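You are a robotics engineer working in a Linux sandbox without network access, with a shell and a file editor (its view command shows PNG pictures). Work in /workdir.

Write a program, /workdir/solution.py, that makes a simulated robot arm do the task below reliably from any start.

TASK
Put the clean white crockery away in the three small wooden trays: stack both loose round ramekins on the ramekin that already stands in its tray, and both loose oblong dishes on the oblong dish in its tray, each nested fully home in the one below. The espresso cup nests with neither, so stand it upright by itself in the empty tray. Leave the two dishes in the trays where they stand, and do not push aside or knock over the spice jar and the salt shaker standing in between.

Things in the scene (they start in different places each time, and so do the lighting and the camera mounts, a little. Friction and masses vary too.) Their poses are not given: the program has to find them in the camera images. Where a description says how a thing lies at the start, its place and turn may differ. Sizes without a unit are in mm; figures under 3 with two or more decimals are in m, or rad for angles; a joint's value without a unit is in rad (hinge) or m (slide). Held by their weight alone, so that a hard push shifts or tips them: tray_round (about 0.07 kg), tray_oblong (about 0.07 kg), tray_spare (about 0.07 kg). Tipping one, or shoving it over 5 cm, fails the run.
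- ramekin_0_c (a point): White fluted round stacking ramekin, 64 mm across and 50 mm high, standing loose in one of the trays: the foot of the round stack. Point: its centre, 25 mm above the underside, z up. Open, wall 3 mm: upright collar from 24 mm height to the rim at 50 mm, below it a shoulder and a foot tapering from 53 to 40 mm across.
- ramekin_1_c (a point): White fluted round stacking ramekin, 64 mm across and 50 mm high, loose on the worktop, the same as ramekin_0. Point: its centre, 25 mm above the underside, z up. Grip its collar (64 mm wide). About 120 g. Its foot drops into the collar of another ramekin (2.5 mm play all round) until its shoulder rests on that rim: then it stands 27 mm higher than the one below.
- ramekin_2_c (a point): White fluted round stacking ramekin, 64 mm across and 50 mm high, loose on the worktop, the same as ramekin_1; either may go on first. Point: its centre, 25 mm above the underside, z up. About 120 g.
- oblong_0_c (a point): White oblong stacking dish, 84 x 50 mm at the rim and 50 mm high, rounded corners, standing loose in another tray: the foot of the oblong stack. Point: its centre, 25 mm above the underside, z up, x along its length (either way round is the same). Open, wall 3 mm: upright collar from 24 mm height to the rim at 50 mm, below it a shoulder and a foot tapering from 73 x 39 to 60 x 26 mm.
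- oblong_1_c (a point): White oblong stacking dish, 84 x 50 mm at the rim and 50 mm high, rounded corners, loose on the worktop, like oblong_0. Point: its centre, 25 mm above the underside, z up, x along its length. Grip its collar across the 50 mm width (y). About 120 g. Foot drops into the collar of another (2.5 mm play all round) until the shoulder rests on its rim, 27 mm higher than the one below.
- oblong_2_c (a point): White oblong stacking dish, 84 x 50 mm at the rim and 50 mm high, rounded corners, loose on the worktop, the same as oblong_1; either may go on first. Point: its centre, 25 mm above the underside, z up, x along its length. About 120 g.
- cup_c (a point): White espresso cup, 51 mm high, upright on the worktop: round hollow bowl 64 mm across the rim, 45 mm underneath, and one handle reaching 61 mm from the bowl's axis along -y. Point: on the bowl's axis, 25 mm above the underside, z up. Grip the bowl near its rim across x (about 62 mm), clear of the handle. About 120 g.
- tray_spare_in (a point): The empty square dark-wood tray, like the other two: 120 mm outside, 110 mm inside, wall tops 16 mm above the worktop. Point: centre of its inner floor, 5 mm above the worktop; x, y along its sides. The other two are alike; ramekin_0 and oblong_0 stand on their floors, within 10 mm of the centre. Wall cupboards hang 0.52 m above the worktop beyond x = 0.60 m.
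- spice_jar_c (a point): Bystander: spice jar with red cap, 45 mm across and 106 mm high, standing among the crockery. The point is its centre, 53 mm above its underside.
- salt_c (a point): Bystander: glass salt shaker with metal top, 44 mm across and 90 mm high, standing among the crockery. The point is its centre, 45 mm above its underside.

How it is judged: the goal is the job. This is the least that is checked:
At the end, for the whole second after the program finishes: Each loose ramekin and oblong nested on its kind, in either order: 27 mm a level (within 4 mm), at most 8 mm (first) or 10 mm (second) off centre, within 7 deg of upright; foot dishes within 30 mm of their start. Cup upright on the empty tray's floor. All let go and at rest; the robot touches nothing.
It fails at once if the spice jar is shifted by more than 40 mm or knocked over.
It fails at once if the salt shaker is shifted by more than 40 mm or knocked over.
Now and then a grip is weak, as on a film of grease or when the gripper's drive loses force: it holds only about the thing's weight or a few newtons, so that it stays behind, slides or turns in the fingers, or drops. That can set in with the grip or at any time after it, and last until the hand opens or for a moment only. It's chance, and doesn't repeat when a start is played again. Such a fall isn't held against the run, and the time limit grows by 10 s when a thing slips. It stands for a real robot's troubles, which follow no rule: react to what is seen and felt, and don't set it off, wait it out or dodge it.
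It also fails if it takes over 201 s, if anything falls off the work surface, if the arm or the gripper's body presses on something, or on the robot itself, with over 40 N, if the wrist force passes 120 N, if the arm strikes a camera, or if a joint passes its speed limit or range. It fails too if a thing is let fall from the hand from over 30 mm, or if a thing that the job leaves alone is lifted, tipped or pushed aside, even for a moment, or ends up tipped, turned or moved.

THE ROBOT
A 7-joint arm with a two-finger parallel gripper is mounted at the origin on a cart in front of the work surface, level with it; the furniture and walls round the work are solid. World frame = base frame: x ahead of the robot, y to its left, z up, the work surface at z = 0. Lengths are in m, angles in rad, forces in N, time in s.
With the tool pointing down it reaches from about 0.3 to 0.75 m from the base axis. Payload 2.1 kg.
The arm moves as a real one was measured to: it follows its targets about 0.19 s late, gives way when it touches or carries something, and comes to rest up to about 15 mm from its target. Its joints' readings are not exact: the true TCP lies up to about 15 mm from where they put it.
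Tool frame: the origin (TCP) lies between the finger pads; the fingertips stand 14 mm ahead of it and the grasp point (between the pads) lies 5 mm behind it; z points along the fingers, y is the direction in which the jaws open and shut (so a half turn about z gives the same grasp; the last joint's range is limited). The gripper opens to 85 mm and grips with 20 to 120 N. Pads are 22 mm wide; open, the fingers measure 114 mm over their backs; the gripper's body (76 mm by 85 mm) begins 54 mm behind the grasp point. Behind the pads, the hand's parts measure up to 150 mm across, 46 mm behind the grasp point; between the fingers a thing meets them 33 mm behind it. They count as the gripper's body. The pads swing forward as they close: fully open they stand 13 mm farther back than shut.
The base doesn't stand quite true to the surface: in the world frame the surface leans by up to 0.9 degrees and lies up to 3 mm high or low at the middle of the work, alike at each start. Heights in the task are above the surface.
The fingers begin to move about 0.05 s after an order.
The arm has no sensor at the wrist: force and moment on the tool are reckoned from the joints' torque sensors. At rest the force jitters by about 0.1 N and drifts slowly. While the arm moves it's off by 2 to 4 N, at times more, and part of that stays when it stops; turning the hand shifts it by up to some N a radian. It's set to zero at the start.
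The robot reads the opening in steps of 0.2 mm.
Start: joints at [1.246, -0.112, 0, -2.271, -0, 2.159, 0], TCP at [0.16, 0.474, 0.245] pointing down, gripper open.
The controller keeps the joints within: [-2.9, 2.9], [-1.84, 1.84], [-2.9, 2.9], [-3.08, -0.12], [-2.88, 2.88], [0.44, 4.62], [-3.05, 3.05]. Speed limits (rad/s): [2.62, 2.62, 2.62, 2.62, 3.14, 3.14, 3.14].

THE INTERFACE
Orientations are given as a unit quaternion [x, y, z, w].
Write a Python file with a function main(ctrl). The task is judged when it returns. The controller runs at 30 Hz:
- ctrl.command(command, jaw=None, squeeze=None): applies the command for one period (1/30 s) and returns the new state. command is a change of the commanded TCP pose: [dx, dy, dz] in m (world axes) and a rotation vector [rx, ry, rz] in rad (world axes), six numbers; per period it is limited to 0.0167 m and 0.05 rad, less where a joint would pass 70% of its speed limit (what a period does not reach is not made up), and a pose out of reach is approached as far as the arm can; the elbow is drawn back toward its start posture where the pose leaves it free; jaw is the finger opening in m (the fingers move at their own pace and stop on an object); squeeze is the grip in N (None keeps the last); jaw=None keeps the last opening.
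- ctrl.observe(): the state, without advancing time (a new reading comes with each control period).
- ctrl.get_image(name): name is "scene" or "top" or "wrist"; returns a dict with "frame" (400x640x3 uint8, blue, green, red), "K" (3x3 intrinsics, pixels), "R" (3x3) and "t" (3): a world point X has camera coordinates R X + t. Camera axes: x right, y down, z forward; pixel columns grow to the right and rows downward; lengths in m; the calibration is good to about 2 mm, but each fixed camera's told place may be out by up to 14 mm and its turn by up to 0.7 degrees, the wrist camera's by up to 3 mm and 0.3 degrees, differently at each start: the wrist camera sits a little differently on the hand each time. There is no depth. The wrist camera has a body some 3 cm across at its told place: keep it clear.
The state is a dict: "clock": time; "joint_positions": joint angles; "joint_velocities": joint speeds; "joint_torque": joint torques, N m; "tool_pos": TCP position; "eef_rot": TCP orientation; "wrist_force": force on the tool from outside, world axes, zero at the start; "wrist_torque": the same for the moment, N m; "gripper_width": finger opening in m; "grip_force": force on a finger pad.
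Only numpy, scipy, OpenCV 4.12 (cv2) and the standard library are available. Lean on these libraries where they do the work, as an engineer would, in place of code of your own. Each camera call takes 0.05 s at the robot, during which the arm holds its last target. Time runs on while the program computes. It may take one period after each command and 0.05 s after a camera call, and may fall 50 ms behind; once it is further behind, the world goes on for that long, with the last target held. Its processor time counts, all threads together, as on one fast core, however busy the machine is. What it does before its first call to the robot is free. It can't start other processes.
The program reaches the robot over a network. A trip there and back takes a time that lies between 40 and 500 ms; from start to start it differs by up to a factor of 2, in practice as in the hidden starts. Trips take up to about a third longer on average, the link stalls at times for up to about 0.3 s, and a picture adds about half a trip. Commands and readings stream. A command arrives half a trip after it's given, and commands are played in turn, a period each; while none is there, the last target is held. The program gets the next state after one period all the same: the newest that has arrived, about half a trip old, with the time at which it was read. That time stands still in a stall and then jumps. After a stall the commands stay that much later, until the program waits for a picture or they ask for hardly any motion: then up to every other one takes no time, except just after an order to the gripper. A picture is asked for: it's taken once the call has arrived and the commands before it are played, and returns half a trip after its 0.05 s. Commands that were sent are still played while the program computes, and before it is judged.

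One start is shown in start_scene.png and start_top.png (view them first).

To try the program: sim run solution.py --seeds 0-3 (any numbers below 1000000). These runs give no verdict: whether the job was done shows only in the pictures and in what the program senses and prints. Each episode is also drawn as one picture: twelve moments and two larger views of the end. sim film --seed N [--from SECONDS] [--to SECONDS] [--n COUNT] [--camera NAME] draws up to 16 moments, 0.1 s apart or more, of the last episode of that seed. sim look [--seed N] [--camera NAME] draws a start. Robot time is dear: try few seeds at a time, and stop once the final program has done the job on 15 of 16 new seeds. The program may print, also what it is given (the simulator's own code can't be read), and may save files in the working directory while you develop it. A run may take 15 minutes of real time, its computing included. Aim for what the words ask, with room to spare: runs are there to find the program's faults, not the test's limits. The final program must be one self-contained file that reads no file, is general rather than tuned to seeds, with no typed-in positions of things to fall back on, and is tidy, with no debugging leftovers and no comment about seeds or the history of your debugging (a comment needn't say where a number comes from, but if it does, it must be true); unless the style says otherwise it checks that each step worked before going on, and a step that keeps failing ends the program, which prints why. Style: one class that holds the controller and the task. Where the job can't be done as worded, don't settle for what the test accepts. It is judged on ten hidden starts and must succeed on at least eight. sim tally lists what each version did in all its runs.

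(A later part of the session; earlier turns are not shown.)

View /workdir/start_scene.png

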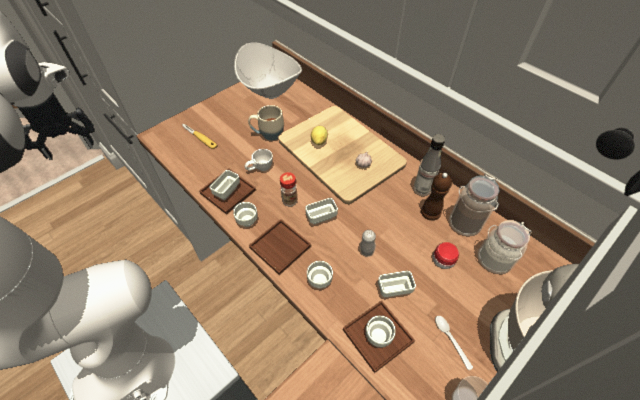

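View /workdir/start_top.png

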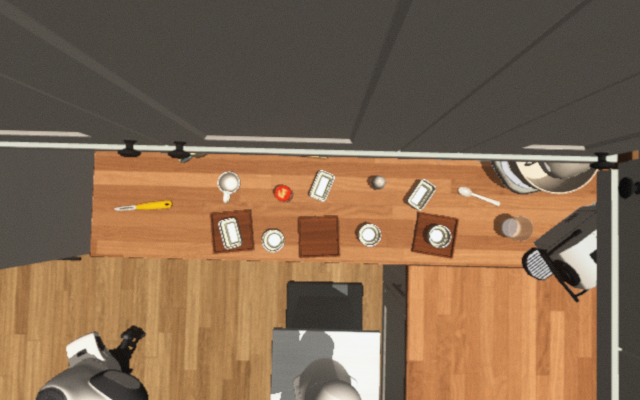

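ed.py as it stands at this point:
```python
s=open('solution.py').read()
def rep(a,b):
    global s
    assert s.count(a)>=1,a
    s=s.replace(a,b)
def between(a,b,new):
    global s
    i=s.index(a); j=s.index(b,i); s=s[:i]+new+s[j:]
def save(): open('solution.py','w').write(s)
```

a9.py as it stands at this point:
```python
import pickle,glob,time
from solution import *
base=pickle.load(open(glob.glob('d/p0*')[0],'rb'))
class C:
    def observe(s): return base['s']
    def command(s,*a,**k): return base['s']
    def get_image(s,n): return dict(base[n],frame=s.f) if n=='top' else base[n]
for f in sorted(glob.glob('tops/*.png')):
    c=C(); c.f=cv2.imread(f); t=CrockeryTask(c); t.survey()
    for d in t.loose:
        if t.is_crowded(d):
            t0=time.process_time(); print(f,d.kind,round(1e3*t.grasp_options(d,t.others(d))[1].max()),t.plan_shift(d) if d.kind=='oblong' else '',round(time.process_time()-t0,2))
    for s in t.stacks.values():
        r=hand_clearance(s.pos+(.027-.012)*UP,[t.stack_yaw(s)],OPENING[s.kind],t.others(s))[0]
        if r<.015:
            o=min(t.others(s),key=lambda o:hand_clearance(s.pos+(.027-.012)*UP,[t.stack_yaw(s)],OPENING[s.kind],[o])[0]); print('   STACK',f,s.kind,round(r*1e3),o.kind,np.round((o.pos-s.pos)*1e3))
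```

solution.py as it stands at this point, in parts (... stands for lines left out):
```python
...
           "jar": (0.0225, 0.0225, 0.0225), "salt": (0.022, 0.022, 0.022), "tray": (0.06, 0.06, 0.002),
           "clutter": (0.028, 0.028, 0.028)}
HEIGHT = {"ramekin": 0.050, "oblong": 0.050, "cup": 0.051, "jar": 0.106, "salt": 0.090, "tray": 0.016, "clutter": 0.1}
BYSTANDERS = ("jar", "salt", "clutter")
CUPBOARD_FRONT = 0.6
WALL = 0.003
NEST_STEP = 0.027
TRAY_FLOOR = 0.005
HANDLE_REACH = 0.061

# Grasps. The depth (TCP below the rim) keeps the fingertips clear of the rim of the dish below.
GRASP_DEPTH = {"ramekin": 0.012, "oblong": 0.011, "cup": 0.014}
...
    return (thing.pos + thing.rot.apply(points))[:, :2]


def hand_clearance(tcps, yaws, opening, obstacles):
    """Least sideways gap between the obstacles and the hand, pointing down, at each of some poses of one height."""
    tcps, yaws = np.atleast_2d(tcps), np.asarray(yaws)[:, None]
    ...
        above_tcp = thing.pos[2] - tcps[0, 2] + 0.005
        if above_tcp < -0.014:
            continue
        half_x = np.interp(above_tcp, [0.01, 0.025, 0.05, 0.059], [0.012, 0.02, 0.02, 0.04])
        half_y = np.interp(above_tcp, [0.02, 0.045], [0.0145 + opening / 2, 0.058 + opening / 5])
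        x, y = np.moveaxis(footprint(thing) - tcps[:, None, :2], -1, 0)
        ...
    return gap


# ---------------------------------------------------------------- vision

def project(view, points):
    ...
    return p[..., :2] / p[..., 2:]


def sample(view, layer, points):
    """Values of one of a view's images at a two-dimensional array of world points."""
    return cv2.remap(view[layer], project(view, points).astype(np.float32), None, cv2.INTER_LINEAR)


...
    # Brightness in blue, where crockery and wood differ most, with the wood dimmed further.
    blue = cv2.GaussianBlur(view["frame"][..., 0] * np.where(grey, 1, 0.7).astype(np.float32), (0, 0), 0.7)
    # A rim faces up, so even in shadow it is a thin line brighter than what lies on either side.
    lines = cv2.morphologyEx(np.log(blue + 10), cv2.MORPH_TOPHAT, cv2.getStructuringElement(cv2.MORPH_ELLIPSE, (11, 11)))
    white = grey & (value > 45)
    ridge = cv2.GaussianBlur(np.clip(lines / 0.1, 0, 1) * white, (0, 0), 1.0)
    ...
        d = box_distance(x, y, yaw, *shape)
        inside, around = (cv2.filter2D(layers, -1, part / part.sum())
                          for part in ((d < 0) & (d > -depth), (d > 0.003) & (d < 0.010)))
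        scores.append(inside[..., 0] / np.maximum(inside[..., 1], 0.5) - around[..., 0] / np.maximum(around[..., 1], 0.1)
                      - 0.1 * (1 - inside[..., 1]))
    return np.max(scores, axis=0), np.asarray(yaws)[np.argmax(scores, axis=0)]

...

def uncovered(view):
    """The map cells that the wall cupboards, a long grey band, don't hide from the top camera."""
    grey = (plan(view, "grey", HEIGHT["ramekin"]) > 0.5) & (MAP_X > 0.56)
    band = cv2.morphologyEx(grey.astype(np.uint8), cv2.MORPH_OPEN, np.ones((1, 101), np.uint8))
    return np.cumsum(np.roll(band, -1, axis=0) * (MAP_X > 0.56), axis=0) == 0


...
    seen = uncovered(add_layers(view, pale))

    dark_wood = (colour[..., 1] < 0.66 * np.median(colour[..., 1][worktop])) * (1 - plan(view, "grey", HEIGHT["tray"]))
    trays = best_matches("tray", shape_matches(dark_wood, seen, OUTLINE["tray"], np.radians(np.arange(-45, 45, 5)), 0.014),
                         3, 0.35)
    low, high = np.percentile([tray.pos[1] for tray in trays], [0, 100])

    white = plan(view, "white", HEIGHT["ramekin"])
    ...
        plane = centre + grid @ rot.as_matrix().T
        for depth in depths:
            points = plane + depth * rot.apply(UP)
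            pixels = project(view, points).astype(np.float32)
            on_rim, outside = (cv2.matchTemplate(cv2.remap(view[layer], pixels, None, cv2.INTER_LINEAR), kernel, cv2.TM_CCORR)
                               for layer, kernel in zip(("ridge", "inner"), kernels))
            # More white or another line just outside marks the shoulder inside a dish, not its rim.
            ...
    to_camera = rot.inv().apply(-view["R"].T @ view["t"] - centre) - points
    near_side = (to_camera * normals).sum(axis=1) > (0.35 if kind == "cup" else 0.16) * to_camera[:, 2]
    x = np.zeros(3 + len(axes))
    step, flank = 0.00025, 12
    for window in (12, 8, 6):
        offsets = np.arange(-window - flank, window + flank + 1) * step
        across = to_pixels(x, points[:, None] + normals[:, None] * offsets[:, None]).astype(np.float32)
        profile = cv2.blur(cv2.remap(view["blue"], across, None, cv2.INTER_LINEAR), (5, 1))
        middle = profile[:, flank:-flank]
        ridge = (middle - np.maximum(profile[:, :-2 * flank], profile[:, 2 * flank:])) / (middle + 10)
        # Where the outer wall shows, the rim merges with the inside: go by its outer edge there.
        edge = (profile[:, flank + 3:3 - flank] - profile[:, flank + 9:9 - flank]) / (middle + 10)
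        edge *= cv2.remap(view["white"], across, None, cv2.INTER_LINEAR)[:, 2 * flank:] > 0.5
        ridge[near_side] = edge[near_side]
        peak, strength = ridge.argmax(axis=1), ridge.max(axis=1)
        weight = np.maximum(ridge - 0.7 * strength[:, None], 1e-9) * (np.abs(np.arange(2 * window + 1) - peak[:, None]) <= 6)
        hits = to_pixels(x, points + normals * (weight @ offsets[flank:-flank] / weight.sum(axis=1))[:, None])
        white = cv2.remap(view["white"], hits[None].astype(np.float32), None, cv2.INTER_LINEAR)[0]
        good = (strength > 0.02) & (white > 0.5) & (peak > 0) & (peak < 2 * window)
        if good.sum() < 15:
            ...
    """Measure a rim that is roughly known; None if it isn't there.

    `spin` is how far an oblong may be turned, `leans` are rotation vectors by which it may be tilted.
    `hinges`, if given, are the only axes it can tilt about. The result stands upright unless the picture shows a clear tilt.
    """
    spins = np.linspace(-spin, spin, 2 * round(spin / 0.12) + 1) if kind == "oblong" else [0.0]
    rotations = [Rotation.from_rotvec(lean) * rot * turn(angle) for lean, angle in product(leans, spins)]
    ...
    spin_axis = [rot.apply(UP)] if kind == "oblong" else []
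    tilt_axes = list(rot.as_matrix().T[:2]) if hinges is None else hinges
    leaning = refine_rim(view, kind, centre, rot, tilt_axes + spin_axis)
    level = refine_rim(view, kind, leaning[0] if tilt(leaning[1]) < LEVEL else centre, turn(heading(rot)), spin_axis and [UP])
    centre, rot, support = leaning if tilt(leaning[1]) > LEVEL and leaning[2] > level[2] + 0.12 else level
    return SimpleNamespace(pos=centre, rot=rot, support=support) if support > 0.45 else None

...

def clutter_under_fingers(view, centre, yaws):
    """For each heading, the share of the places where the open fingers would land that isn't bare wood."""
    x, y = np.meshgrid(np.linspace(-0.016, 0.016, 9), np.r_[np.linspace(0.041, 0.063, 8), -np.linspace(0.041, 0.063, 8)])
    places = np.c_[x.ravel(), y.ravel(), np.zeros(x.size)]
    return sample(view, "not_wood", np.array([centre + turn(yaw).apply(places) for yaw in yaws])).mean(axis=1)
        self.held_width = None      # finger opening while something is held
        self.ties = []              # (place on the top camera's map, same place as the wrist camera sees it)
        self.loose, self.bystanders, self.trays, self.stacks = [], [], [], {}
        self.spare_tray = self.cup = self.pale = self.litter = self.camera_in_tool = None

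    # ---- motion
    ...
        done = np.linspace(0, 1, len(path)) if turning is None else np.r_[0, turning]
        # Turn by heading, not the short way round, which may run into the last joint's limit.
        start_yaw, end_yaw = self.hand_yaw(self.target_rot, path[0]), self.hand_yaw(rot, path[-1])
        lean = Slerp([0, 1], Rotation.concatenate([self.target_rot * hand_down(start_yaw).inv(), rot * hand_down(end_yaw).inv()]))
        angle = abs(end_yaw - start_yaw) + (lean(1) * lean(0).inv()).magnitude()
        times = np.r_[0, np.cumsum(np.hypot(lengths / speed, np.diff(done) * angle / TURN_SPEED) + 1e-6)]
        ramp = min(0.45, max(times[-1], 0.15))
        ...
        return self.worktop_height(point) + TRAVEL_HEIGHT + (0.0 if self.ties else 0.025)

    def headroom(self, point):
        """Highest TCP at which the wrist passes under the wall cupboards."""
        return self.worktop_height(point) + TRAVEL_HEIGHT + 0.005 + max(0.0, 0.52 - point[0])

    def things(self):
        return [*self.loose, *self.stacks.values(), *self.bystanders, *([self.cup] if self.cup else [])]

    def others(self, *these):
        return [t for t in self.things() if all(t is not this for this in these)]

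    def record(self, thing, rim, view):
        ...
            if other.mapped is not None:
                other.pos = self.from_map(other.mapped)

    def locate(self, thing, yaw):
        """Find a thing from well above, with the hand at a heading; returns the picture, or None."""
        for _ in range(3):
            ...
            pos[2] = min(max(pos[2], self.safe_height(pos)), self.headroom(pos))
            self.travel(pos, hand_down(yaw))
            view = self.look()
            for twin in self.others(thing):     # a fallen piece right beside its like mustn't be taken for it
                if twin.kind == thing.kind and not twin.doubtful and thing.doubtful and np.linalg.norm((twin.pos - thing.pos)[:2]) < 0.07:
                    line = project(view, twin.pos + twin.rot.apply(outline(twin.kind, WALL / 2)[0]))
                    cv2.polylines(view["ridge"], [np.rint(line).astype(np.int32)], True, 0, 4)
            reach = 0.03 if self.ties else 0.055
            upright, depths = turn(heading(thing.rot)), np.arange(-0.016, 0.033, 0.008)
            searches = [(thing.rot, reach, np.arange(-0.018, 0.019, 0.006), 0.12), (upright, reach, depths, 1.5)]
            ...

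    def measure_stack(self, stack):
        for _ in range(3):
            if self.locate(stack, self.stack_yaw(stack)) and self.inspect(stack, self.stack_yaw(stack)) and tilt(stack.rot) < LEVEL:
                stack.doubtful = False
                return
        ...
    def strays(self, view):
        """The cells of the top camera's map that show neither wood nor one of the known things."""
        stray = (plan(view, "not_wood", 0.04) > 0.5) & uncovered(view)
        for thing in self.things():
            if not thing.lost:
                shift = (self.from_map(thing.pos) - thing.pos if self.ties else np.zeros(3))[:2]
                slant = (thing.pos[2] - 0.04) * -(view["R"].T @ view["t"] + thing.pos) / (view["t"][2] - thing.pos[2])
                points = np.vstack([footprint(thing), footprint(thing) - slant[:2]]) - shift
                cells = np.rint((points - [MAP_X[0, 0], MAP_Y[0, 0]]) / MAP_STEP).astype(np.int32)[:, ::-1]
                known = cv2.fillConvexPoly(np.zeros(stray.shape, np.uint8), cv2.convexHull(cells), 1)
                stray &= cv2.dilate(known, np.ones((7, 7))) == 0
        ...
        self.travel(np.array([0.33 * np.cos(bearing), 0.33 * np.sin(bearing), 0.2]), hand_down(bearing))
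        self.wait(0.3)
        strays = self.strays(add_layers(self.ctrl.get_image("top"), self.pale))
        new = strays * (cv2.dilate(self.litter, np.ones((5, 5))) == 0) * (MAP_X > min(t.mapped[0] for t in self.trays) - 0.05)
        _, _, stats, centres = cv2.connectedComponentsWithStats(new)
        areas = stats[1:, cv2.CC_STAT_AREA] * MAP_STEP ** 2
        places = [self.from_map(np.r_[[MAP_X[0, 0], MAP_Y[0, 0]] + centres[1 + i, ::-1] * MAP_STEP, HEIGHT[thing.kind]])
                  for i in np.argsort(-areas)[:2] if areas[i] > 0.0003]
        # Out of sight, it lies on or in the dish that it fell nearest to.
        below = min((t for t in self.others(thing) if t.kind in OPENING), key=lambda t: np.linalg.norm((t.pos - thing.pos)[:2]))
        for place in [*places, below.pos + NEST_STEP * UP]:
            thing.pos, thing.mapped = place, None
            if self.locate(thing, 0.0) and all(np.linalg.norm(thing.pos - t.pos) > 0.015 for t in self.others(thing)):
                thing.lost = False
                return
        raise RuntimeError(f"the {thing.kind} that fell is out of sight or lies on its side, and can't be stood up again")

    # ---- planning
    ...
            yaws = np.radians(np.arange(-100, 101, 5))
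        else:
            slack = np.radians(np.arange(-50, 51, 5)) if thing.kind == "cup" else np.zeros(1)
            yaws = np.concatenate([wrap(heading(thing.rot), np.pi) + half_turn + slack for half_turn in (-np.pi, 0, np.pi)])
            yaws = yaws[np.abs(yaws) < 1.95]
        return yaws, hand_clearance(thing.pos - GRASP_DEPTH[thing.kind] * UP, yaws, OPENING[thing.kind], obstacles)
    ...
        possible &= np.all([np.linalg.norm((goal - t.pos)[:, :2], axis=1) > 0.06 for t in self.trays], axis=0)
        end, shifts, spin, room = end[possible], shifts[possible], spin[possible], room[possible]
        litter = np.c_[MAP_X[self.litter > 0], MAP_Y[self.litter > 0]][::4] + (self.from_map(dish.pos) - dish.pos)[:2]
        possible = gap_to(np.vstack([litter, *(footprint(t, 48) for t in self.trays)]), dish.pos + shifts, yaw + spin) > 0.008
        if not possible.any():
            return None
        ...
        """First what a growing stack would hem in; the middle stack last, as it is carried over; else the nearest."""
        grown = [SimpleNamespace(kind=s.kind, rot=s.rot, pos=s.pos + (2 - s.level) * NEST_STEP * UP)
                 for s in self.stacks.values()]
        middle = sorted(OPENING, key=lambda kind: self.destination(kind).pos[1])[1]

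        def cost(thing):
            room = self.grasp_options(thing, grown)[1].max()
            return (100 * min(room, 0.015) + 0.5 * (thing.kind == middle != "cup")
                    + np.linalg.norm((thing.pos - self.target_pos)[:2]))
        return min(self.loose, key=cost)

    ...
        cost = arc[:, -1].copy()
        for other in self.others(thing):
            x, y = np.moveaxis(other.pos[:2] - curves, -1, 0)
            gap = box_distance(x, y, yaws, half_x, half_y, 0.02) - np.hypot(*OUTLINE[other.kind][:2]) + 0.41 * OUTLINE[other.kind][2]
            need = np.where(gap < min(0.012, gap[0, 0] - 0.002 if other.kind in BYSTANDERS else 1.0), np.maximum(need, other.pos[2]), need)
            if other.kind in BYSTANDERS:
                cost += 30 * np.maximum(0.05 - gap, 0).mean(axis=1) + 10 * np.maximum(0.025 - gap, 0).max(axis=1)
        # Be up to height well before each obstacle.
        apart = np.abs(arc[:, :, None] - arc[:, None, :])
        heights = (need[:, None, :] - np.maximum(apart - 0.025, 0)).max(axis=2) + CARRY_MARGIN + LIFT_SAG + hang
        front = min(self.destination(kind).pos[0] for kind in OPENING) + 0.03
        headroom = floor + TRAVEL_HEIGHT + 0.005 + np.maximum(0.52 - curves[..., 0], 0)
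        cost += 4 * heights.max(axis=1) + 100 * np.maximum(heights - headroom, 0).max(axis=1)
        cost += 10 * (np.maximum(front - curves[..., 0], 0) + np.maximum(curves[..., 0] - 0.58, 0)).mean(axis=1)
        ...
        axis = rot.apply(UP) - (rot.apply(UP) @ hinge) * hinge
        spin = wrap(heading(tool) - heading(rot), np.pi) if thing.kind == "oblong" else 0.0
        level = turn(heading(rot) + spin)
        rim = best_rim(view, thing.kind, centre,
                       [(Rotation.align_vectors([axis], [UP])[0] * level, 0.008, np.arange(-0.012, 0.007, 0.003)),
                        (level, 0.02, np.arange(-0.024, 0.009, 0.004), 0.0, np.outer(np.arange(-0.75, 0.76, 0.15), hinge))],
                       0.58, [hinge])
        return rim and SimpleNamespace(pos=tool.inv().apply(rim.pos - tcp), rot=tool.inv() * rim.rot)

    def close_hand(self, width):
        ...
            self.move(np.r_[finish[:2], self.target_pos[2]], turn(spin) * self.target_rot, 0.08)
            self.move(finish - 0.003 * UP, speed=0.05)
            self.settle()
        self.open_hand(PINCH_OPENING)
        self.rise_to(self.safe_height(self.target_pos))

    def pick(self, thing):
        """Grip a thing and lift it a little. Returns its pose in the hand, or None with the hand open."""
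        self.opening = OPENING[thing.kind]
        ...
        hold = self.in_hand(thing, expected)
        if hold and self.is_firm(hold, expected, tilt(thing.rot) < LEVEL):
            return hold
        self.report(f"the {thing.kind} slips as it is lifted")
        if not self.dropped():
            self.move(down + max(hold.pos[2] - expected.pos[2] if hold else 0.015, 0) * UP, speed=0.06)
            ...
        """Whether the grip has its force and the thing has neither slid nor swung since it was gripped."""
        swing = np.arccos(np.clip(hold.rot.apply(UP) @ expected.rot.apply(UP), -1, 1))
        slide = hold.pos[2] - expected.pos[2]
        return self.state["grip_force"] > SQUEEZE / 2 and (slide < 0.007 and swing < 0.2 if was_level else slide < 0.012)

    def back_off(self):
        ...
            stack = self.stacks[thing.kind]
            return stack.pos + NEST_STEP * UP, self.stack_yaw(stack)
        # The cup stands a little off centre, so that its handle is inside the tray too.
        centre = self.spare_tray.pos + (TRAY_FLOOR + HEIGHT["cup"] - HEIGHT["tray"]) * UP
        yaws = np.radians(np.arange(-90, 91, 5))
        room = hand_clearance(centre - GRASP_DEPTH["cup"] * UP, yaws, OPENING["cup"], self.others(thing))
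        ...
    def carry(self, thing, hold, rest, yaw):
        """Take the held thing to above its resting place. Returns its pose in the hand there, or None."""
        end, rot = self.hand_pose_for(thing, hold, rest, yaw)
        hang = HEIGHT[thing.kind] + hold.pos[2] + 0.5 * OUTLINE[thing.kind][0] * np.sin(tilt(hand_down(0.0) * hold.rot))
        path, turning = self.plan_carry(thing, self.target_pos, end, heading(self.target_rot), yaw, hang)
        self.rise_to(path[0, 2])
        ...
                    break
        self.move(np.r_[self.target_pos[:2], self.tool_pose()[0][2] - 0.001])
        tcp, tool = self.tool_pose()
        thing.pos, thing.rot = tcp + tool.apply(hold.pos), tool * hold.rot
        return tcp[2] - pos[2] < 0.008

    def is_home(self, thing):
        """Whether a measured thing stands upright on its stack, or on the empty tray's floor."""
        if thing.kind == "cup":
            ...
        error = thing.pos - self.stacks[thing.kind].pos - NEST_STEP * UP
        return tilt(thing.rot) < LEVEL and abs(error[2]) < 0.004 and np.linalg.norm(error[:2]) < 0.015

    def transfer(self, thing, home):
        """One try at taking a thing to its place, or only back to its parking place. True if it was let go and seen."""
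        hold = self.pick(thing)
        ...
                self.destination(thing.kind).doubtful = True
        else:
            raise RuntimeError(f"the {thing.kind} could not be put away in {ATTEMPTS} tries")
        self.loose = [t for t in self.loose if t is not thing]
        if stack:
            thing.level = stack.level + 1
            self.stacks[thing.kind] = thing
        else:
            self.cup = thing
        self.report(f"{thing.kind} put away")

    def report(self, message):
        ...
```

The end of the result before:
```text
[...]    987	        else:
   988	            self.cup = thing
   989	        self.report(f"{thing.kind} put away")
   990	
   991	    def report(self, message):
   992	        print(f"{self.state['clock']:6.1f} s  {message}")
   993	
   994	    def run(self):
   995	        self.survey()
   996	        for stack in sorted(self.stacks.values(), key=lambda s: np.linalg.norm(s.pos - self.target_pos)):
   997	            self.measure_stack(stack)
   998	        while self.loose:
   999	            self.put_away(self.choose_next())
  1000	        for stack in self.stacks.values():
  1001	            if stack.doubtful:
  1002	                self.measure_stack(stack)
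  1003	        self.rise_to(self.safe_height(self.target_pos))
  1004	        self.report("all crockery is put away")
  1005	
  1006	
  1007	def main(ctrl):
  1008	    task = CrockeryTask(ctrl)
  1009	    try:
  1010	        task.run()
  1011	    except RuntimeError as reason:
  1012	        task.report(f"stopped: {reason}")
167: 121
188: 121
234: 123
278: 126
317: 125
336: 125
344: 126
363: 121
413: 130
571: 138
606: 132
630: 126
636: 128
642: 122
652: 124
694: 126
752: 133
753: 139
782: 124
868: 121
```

```bash
cd /workdir; python3 - <<'E'
from ed import *
rep('''    lines = cv2.morphologyEx(np.log(blue + 10), cv2.MORPH_TOPHAT, cv2.getStructuringElement(cv2.MORPH_ELLIPSE, (11, 11)))''','''    disc = cv2.getStructuringElement(cv2.MORPH_ELLIPSE, (11, 11))
    lines = cv2.morphologyEx(np.log(blue + 10), cv2.MORPH_TOPHAT, disc)''')
rep('''        scores.append(inside[..., 0] / np.maximum(inside[..., 1], 0.5) - around[..., 0] / np.maximum(around[..., 1], 0.1)
                      - 0.1 * (1 - inside[..., 1]))''','''        filled = inside[..., 0] / np.maximum(inside[..., 1], 0.5)
        spilled = around[..., 0] / np.maximum(around[..., 1], 0.1)
        scores.append(filled - spilled - 0.1 * (1 - inside[..., 1]))''')
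rep('''    grey = (plan(view, "grey", HEIGHT["ramekin"]) > 0.5) & (MAP_X > 0.56)
''','''    at_back = MAP_X > CUPBOARD_FRONT - 0.04
    grey = (plan(view, "grey", HEIGHT["ramekin"]) > 0.5) & at_back
'''); rep('* (MAP_X > 0.56), axis','* at_back, axis')
rep('''    trays = best_matches("tray", shape_matches(dark_wood, seen, OUTLINE["tray"], np.radians(np.arange(-45, 45, 5)), 0.014),
                         3, 0.35)
    low, high = np.percentile([tray.pos[1] for tray in trays], [0, 100])''','''    squares = shape_matches(dark_wood, seen, OUTLINE["tray"], np.radians(np.arange(-45, 45, 5)), 0.014)
    trays = best_matches("tray", squares, 3, 0.35)
    low, _, high = sorted(tray.pos[1] for tray in trays)''')
rep('''            on_rim, outside = (cv2.matchTemplate(cv2.remap(view[layer], pixels, None, cv2.INTER_LINEAR), kernel, cv2.TM_CCORR)''','''            on_rim, outside = (cv2.matchTemplate(read(view, layer, pixels), kernel, cv2.TM_CCORR)''')
rep('pixels = project(view, points).astype(np.float32)','pixels = project(view, points)')
rep('''def sample(view, layer, points):
    """Values of one of a view's images at a two-dimensional array of world points."""
    return cv2.remap(view[layer], project(view, points).astype(np.float32), None, cv2.INTER_LINEAR)''','''def read(view, layer, pixels):
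    """Values of one of a view's images at a two-dimensional array of pixels."""
    return cv2.remap(view[layer], pixels.astype(np.float32), None, cv2.INTER_LINEAR)


def sample(view, layer, points):
    return read(view, layer, project(view, points))''')
rep('offsets[:, None]).astype(np.float32)','offsets[:, None])')
rep('cv2.remap(view["blue"], across, None, cv2.INTER_LINEAR)','read(view, "blue", across)')
rep('cv2.remap(view["white"], across, None, cv2.INTER_LINEAR)','read(view, "white", across)')
rep('cv2.remap(view["white"], hits[None].astype(np.float32), None, cv2.INTER_LINEAR)','read(view, "white", hits[None])')
rep('''        weight = np.maximum(ridge - 0.7 * strength[:, None], 1e-9) * (np.abs(np.arange(2 * window + 1) - peak[:, None]) <= 6)''','''        near_peak = np.abs(np.arange(2 * window + 1) - peak[:, None]) <= flank // 2
        weight = np.maximum(ridge - 0.7 * strength[:, None], 1e-9) * near_peak''')
rep('''    step, flank = 0.00025, 12
''','''    step, flank = 0.00025, 12       # profiles across the rim: `flank` samples make one wall thickness
''')
rep('''axes it can tilt about. The result stands upright unless the picture shows a clear tilt.''','''axes it can tilt about. The result stands upright unless the
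    picture shows a clear tilt.''')
rep('''    level = refine_rim(view, kind, leaning[0] if tilt(leaning[1]) < LEVEL else centre, turn(heading(rot)), spin_axis and [UP])
    centre, rot, support = leaning if tilt(leaning[1]) > LEVEL and leaning[2] > level[2] + 0.12 else level''','''    tilted = tilt(leaning[1]) > LEVEL
    level = refine_rim(view, kind, centre if tilted else leaning[0], turn(heading(rot)), spin_axis and [UP])
    centre, rot, support = leaning if tilted and leaning[2] > level[2] + 0.12 else level''')
rep('''    x, y = np.meshgrid(np.linspace(-0.016, 0.016, 9), np.r_[np.linspace(0.041, 0.063, 8), -np.linspace(0.041, 0.063, 8)])''','''    beside = np.linspace(0.041, 0.063, 8)
    x, y = np.meshgrid(np.linspace(-0.016, 0.016, 9), np.r_[beside, -beside])''')
rep('''Rotation.concatenate([self.target_rot * hand_down(start_yaw).inv(), rot * hand_down(end_yaw).inv()]))''','''Rotation.concatenate([self.target_rot * hand_down(start_yaw).inv(),
                                                   rot * hand_down(end_yaw).inv()]))''')
between('''            for twin in self.others(thing): ''','''            reach = 0.03 if''','''            if thing.doubtful:
                self.hide_twins(view, thing)
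''')
rep('''    def locate(self, thing, yaw):''','''    def hide_twins(self, view, stack):
        """Blank out the rim of a piece that has fallen beside its stack, so that it isn't taken for the stack."""
        for twin in self.others(stack):
            if twin.kind == stack.kind and np.linalg.norm((twin.pos - stack.pos)[:2]) < 0.07:
                line = project(view, twin.pos + twin.rot.apply(outline(twin.kind, WALL / 2)[0]))
                cv2.polylines(view["ridge"], [np.rint(line).astype(np.int32)], True, 0, 4)

    def locate(self, thing, yaw):''')
rep('''            if self.locate(stack, self.stack_yaw(stack)) and self.inspect(stack, self.stack_yaw(stack)) and tilt(stack.rot) < LEVEL:''','''            seen = self.locate(stack, self.stack_yaw(stack)) and self.inspect(stack, self.stack_yaw(stack))
            if seen and tilt(stack.rot) < LEVEL:''')
between('''        for thing in self.things():
            if not thing.lost:''','''                cells = np.rint((points - [MAP''','''        camera = -view["R"].T @ view["t"]
        for thing in self.things():
            if not thing.lost:
                # From its top down, a tall thing covers a streak of the map.
                slant = (thing.pos - camera) * (thing.pos[2] - 0.04) / (camera[2] - thing.pos[2])
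                top = footprint(thing) - (self.from_map(thing.pos) - thing.pos)[:2]
                points = np.vstack([top - slant[:2], top + slant[:2]])
''')
rep('''        new = strays * (cv2.dilate(self.litter, np.ones((5, 5))) == 0) * (MAP_X > min(t.mapped[0] for t in self.trays) - 0.05)''','''        on_worktop = MAP_X > min(tray.mapped[0] for tray in self.trays) - 0.05
        new = strays * on_worktop * (cv2.dilate(self.litter, np.ones((5, 5))) == 0)''')
rep('''        below = min((t for t in self.others(thing) if t.kind in OPENING), key=lambda t: np.linalg.norm((t.pos - thing.pos)[:2]))''','''        dishes = [t for t in self.others(thing) if t.kind in CROCKERY]
        below = min(dishes, key=lambda t: np.linalg.norm((t.pos - thing.pos)[:2]))''')
rep('''f"the {thing.kind} that fell is out of sight or lies on its side, and can't be stood up again"''','''f"the {thing.kind} that fell can't be gripped: it is out of sight or has toppled over"''')
rep('BYSTANDERS = (','CROCKERY = ("ramekin", "oblong", "cup")\nBYSTANDERS = (')
rep('sorted(OPENING,','sorted(CROCKERY,'); rep('for kind in OPENING','for kind in CROCKERY')
rep('''            yaws = np.concatenate([wrap(heading(thing.rot), np.pi) + half_turn + slack for half_turn in (-np.pi, 0, np.pi)])''','''            yaws = wrap(heading(thing.rot), np.pi) + np.r_[slack - np.pi, slack, slack + np.pi]''')
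rep('''        possible = gap_to(np.vstack([litter, *(footprint(t, 48) for t in self.trays)]), dish.pos + shifts, yaw + spin) > 0.008''','''        flat_things = np.vstack([litter, *(footprint(t, 48) for t in self.trays)])
        possible = gap_to(flat_things, dish.pos + shifts, yaw + spin) > 0.008''')
rep('''(thing.kind == middle != "cup")
''','''(thing.kind == middle != "cup") + 0.3 * self.is_crowded(thing)
''')
between('''            gap = box_distance(x, y, yaws, half_x, half_y, 0.02) - np.hypot''','''        # Be up to height''','''            length, width, corner = OUTLINE[other.kind]
            gap = box_distance(x, y, yaws, half_x, half_y, 0.02) - np.hypot(length - corner, width - corner) - corner
            passes_over = gap < 0.012
            if other.kind in BYSTANDERS:
                passes_over &= gap < gap[0, 0] - 0.002      # starting beside one is no reason to climb over it
                cost += 30 * np.maximum(0.05 - gap, 0).mean(axis=1) + 10 * np.maximum(0.025 - gap, 0).max(axis=1)
            need = np.where(passes_over, np.maximum(need, other.pos[2]), need)
''')
rep('''        headroom = floor + TRAVEL_HEIGHT + 0.005 + np.maximum(0.52 - curves[..., 0], 0)''','''        headroom = floor + highest_tcp(curves[..., 0])''')
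rep('''        """Highest TCP at which the wrist passes under the wall cupboards."""
        return self.worktop_height(point) + TRAVEL_HEIGHT + 0.005 + max(0.0, 0.52 - point[0])''','''        return self.worktop_height(point) + highest_tcp(point[0])''')
rep('''# ---------------------------------------------------------------- vision''','''def highest_tcp(x):
    """Greatest height of the TCP above the worktop at which the wrist keeps clear of the wall cupboards."""
    return TRAVEL_HEIGHT + 0.005 + np.maximum(CUPBOARD_FRONT - 0.08 - x, 0)


# ---------------------------------------------------------------- vision''')
between('''        rim = best_rim(view, thing.kind, centre,
                       [(Rotation.align''','''        return rim and SimpleNamespace(pos=tool''','''        swings = np.outer(np.arange(-0.75, 0.76, 0.15), hinge)
        searches = [(Rotation.align_vectors([axis], [UP])[0] * level, 0.008, np.arange(-0.012, 0.007, 0.003)),
                    (level, 0.02, np.arange(-0.024, 0.009, 0.004), 0.0, swings)]
        rim = best_rim(view, thing.kind, centre, searches, 0.58, [hinge])
''')
rep('''        return self.state["grip_force"] > SQUEEZE / 2 and (slide < 0.007 and swing < 0.2 if was_level else slide < 0.012)''','''        unmoved = slide < 0.007 and swing < 0.2 if was_level else slide < 0.012
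        return unmoved and self.state["grip_force"] > SQUEEZE / 2''')
rep('''        hang = HEIGHT[thing.kind] + hold.pos[2] + 0.5 * OUTLINE[thing.kind][0] * np.sin(tilt(hand_down(0.0) * hold.rot))''','''        swing = tilt(hand_down(0.0) * hold.rot)
        hang = HEIGHT[thing.kind] + hold.pos[2] + 0.5 * OUTLINE[thing.kind][0] * np.sin(swing)''')
rep('''        self.open_hand(PINCH_OPENING)
        self.rise_to(self.safe_height(self.target_pos))
''','''        self.open_hand(PINCH_OPENING)
        self.rise_to(self.safe_height(self.target_pos))
        self.open_hand(self.opening)
''')
rep('''        thing.pos, thing.rot = tcp + tool.apply(hold.pos), tool * hold.rot
        return tcp[2] - pos[2] < 0.008''','''        if tcp[2] - pos[2] > 0.005:     # it may have slid down in the fingers, and be home all the same
            hold = self.in_hand(thing, hold) or hold
        thing.pos, thing.rot = tcp + tool.apply(hold.pos), tool * hold.rot
        return thing.pos[2] - rest[2] < 0.008''')
rep('''            self.report(f"the {thing.kind} slips as it is lifted")''','x') if False else None
rep('''f"the {thing.kind} slips as it is lifted"''','''f"the grip on the {thing.kind} is weak ({self.state['grip_force']:.0f} N) or slipping: gripping anew"''')
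between('    def is_home(self','    def transfer','''    def offset_from_home(self, thing):
        if thing.kind == "cup":
            return self.spare_tray.rot.inv().apply(thing.pos - self.spare_tray.pos) - CUP_ABOVE_TRAY * UP
        return thing.pos - self.stacks[thing.kind].pos - NEST_STEP * UP

    def is_home(self, thing):
        """Whether a measured thing stands upright on its stack, or on the empty tray's floor."""
        offset = self.offset_from_home(thing)
        sideways, height = (0.022, 0.009) if thing.kind == "cup" else (0.012, 0.004)
        return tilt(thing.rot) < LEVEL and abs(offset[2]) < height and np.abs(offset[:2]).max() < sideways

''')
rep('(TRAY_FLOOR + HEIGHT["cup"] - HEIGHT["tray"]) * UP','CUP_ABOVE_TRAY * UP')
rep('HANDLE_REACH = 0.061\n','CUP_ABOVE_TRAY = TRAY_FLOOR + HEIGHT["cup"] - HEIGHT["tray"]       # its rim above the tray\'s walls\nHANDLE_REACH = 0.061\n')
rep('''        self.loose = [t for t in self.loose if t is not thing]
        if stack:''','''        offset = 1000 * self.offset_from_home(thing)
        self.report(f"{thing.kind} put away: {np.hypot(*offset[:2]):.1f} mm off centre, {offset[2]:+.1f} mm in height")
        self.loose = [t for t in self.loose if t is not thing]
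        if stack:''')
rep('''            self.cup = thing
        self.report(f"{thing.kind} put away")
''','''            self.cup = thing
''')
rep('''        half_x = np.interp(above_tcp''','''        # The hand's half thickness and half width grow from the pads up to the linkage and the body.
        half_x = np.interp(above_tcp''')
rep('''def hand_clearance(''','''def hand_clearance(''')
rep('''    def others(self, *these):
        return [t for t in self.things() if all(t is not this for this in these)]''','''    def others(self, thing):
        return [t for t in self.things() if t is not thing]''')
rep('''        self.spare_tray = self.cup = self.pale = self.litter = self.camera_in_tool = None''','''        self.spare_tray = self.cup = self.camera_in_tool = None
        self.pale = None            # saturation that parts crockery from wood
        self.litter = None          # map cells covered at the start by things that are no part of the job''')
save()
E
awk 'length>120{print NR": "length}' solution.py; python3 -m pyflakes solution.py 2>&1 | head; python3 a9.py | grep -cE "oblong"; python3 a9.py | grep -E "None|STACK|Error"; sim run solution.py --seeds 100-103
```

```text
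894: 122
30
seed 100: ran (107.67 s, 1.12 s of it while the program computed)
  peaks (forces smoothed over 0.04 s; joint_speed as a share of its limit): {'wrist_N': 11.37, 'joint_speed': 0.48}
  printed:
      18.8 s  the grip on the oblong is weak (21 N) or slipping: gripping anew
      38.4 s  oblong put away: 2.1 mm off centre, -0.5 mm in height
      56.6 s  ramekin put away: 1.3 mm off centre, +0.8 mm in height
      72.1 s  ramekin put away: 0.5 mm off centre, +1.0 mm in height
      88.4 s  cup put away: 11.6 mm off centre, -2.4 mm in height
     106.0 s  oblong put away: 1.7 mm off centre, +1.1 mm in height
     106.2 s  all crockery is put away
seed 101: ran (124.78 s, 1.3 s of it while the program computed)
  peaks (forces smoothed over 0.04 s; joint_speed as a share of its limit): {'wrist_N': 10.8, 'joint_speed': 0.48}
  printed:
      28.0 s  ramekin put away: 1.3 mm off centre, +1.1 mm in height
      46.9 s  cup put away: 8.8 mm off centre, -1.2 mm in height
      65.9 s  ramekin put away: 0.8 mm off centre, +0.7 mm in height
      73.8 s  the grip on the oblong is weak (12 N) or slipping: gripping anew
      92.4 s  oblong put away: 3.1 mm off centre, -0.4 mm in height
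      94.7 s  an oblong dish is hemmed in: moving it into the open first
     123.0 s  oblong put away: 0.8 mm off centre, +0.5 mm in height
     123.2 s  all crockery is put away
seed 102: ran (102.2 s, 1.29 s of it while the program computed)
  peaks (forces smoothed over 0.04 s; joint_speed as a share of its limit): {'wrist_N': 10.2, 'joint_speed': 0.46}
  printed:
      29.1 s  oblong put away: 0.8 mm off centre, +0.8 mm in height
      45.7 s  cup put away: 11.0 mm off centre, +2.6 mm in height
      65.3 s  oblong put away: 0.2 mm off centre, +0.9 mm in height
      83.4 s  ramekin put away: 0.4 mm off centre, +1.3 mm in height
     100.4 s  ramekin put away: 0.7 mm off centre, +0.4 mm in height
     100.6 s  all crockery is put away
seed 103: ran (113.36 s, 1.52 s of it while the program computed)
  peaks (forces smoothed over 0.04 s; joint_speed as a share of its limit): {'wrist_N': 10.28, 'joint_speed': 0.46}
  printed:
      29.6 s  ramekin put away: 0.6 mm off centre, +1.2 mm in height
      48.5 s  oblong put away: 2.1 mm off centre, +0.6 mm in height
      57.1 s  the grip on the oblong is weak (0 N) or slipping: gripping anew
      75.2 s  oblong put away: 0.9 mm off centre, +0.8 mm in height
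      93.6 s  ramekin put away: 1.2 mm off centre, +0.2 mm in height
     111.1 s  cup put away: 9.6 mm off centre, -2.8 mm in height
     111.8 s  all crockery is put away
seed 100 drawn, picture: /workdir/pics/film_31_100.png
seed 101 drawn, picture: /workdir/pics/film_31_101.png
seed 102 drawn, picture: /workdir/pics/film_31_102.png
seed 103 drawn, picture: /workdir/pics/film_31_103.png
4 run
```

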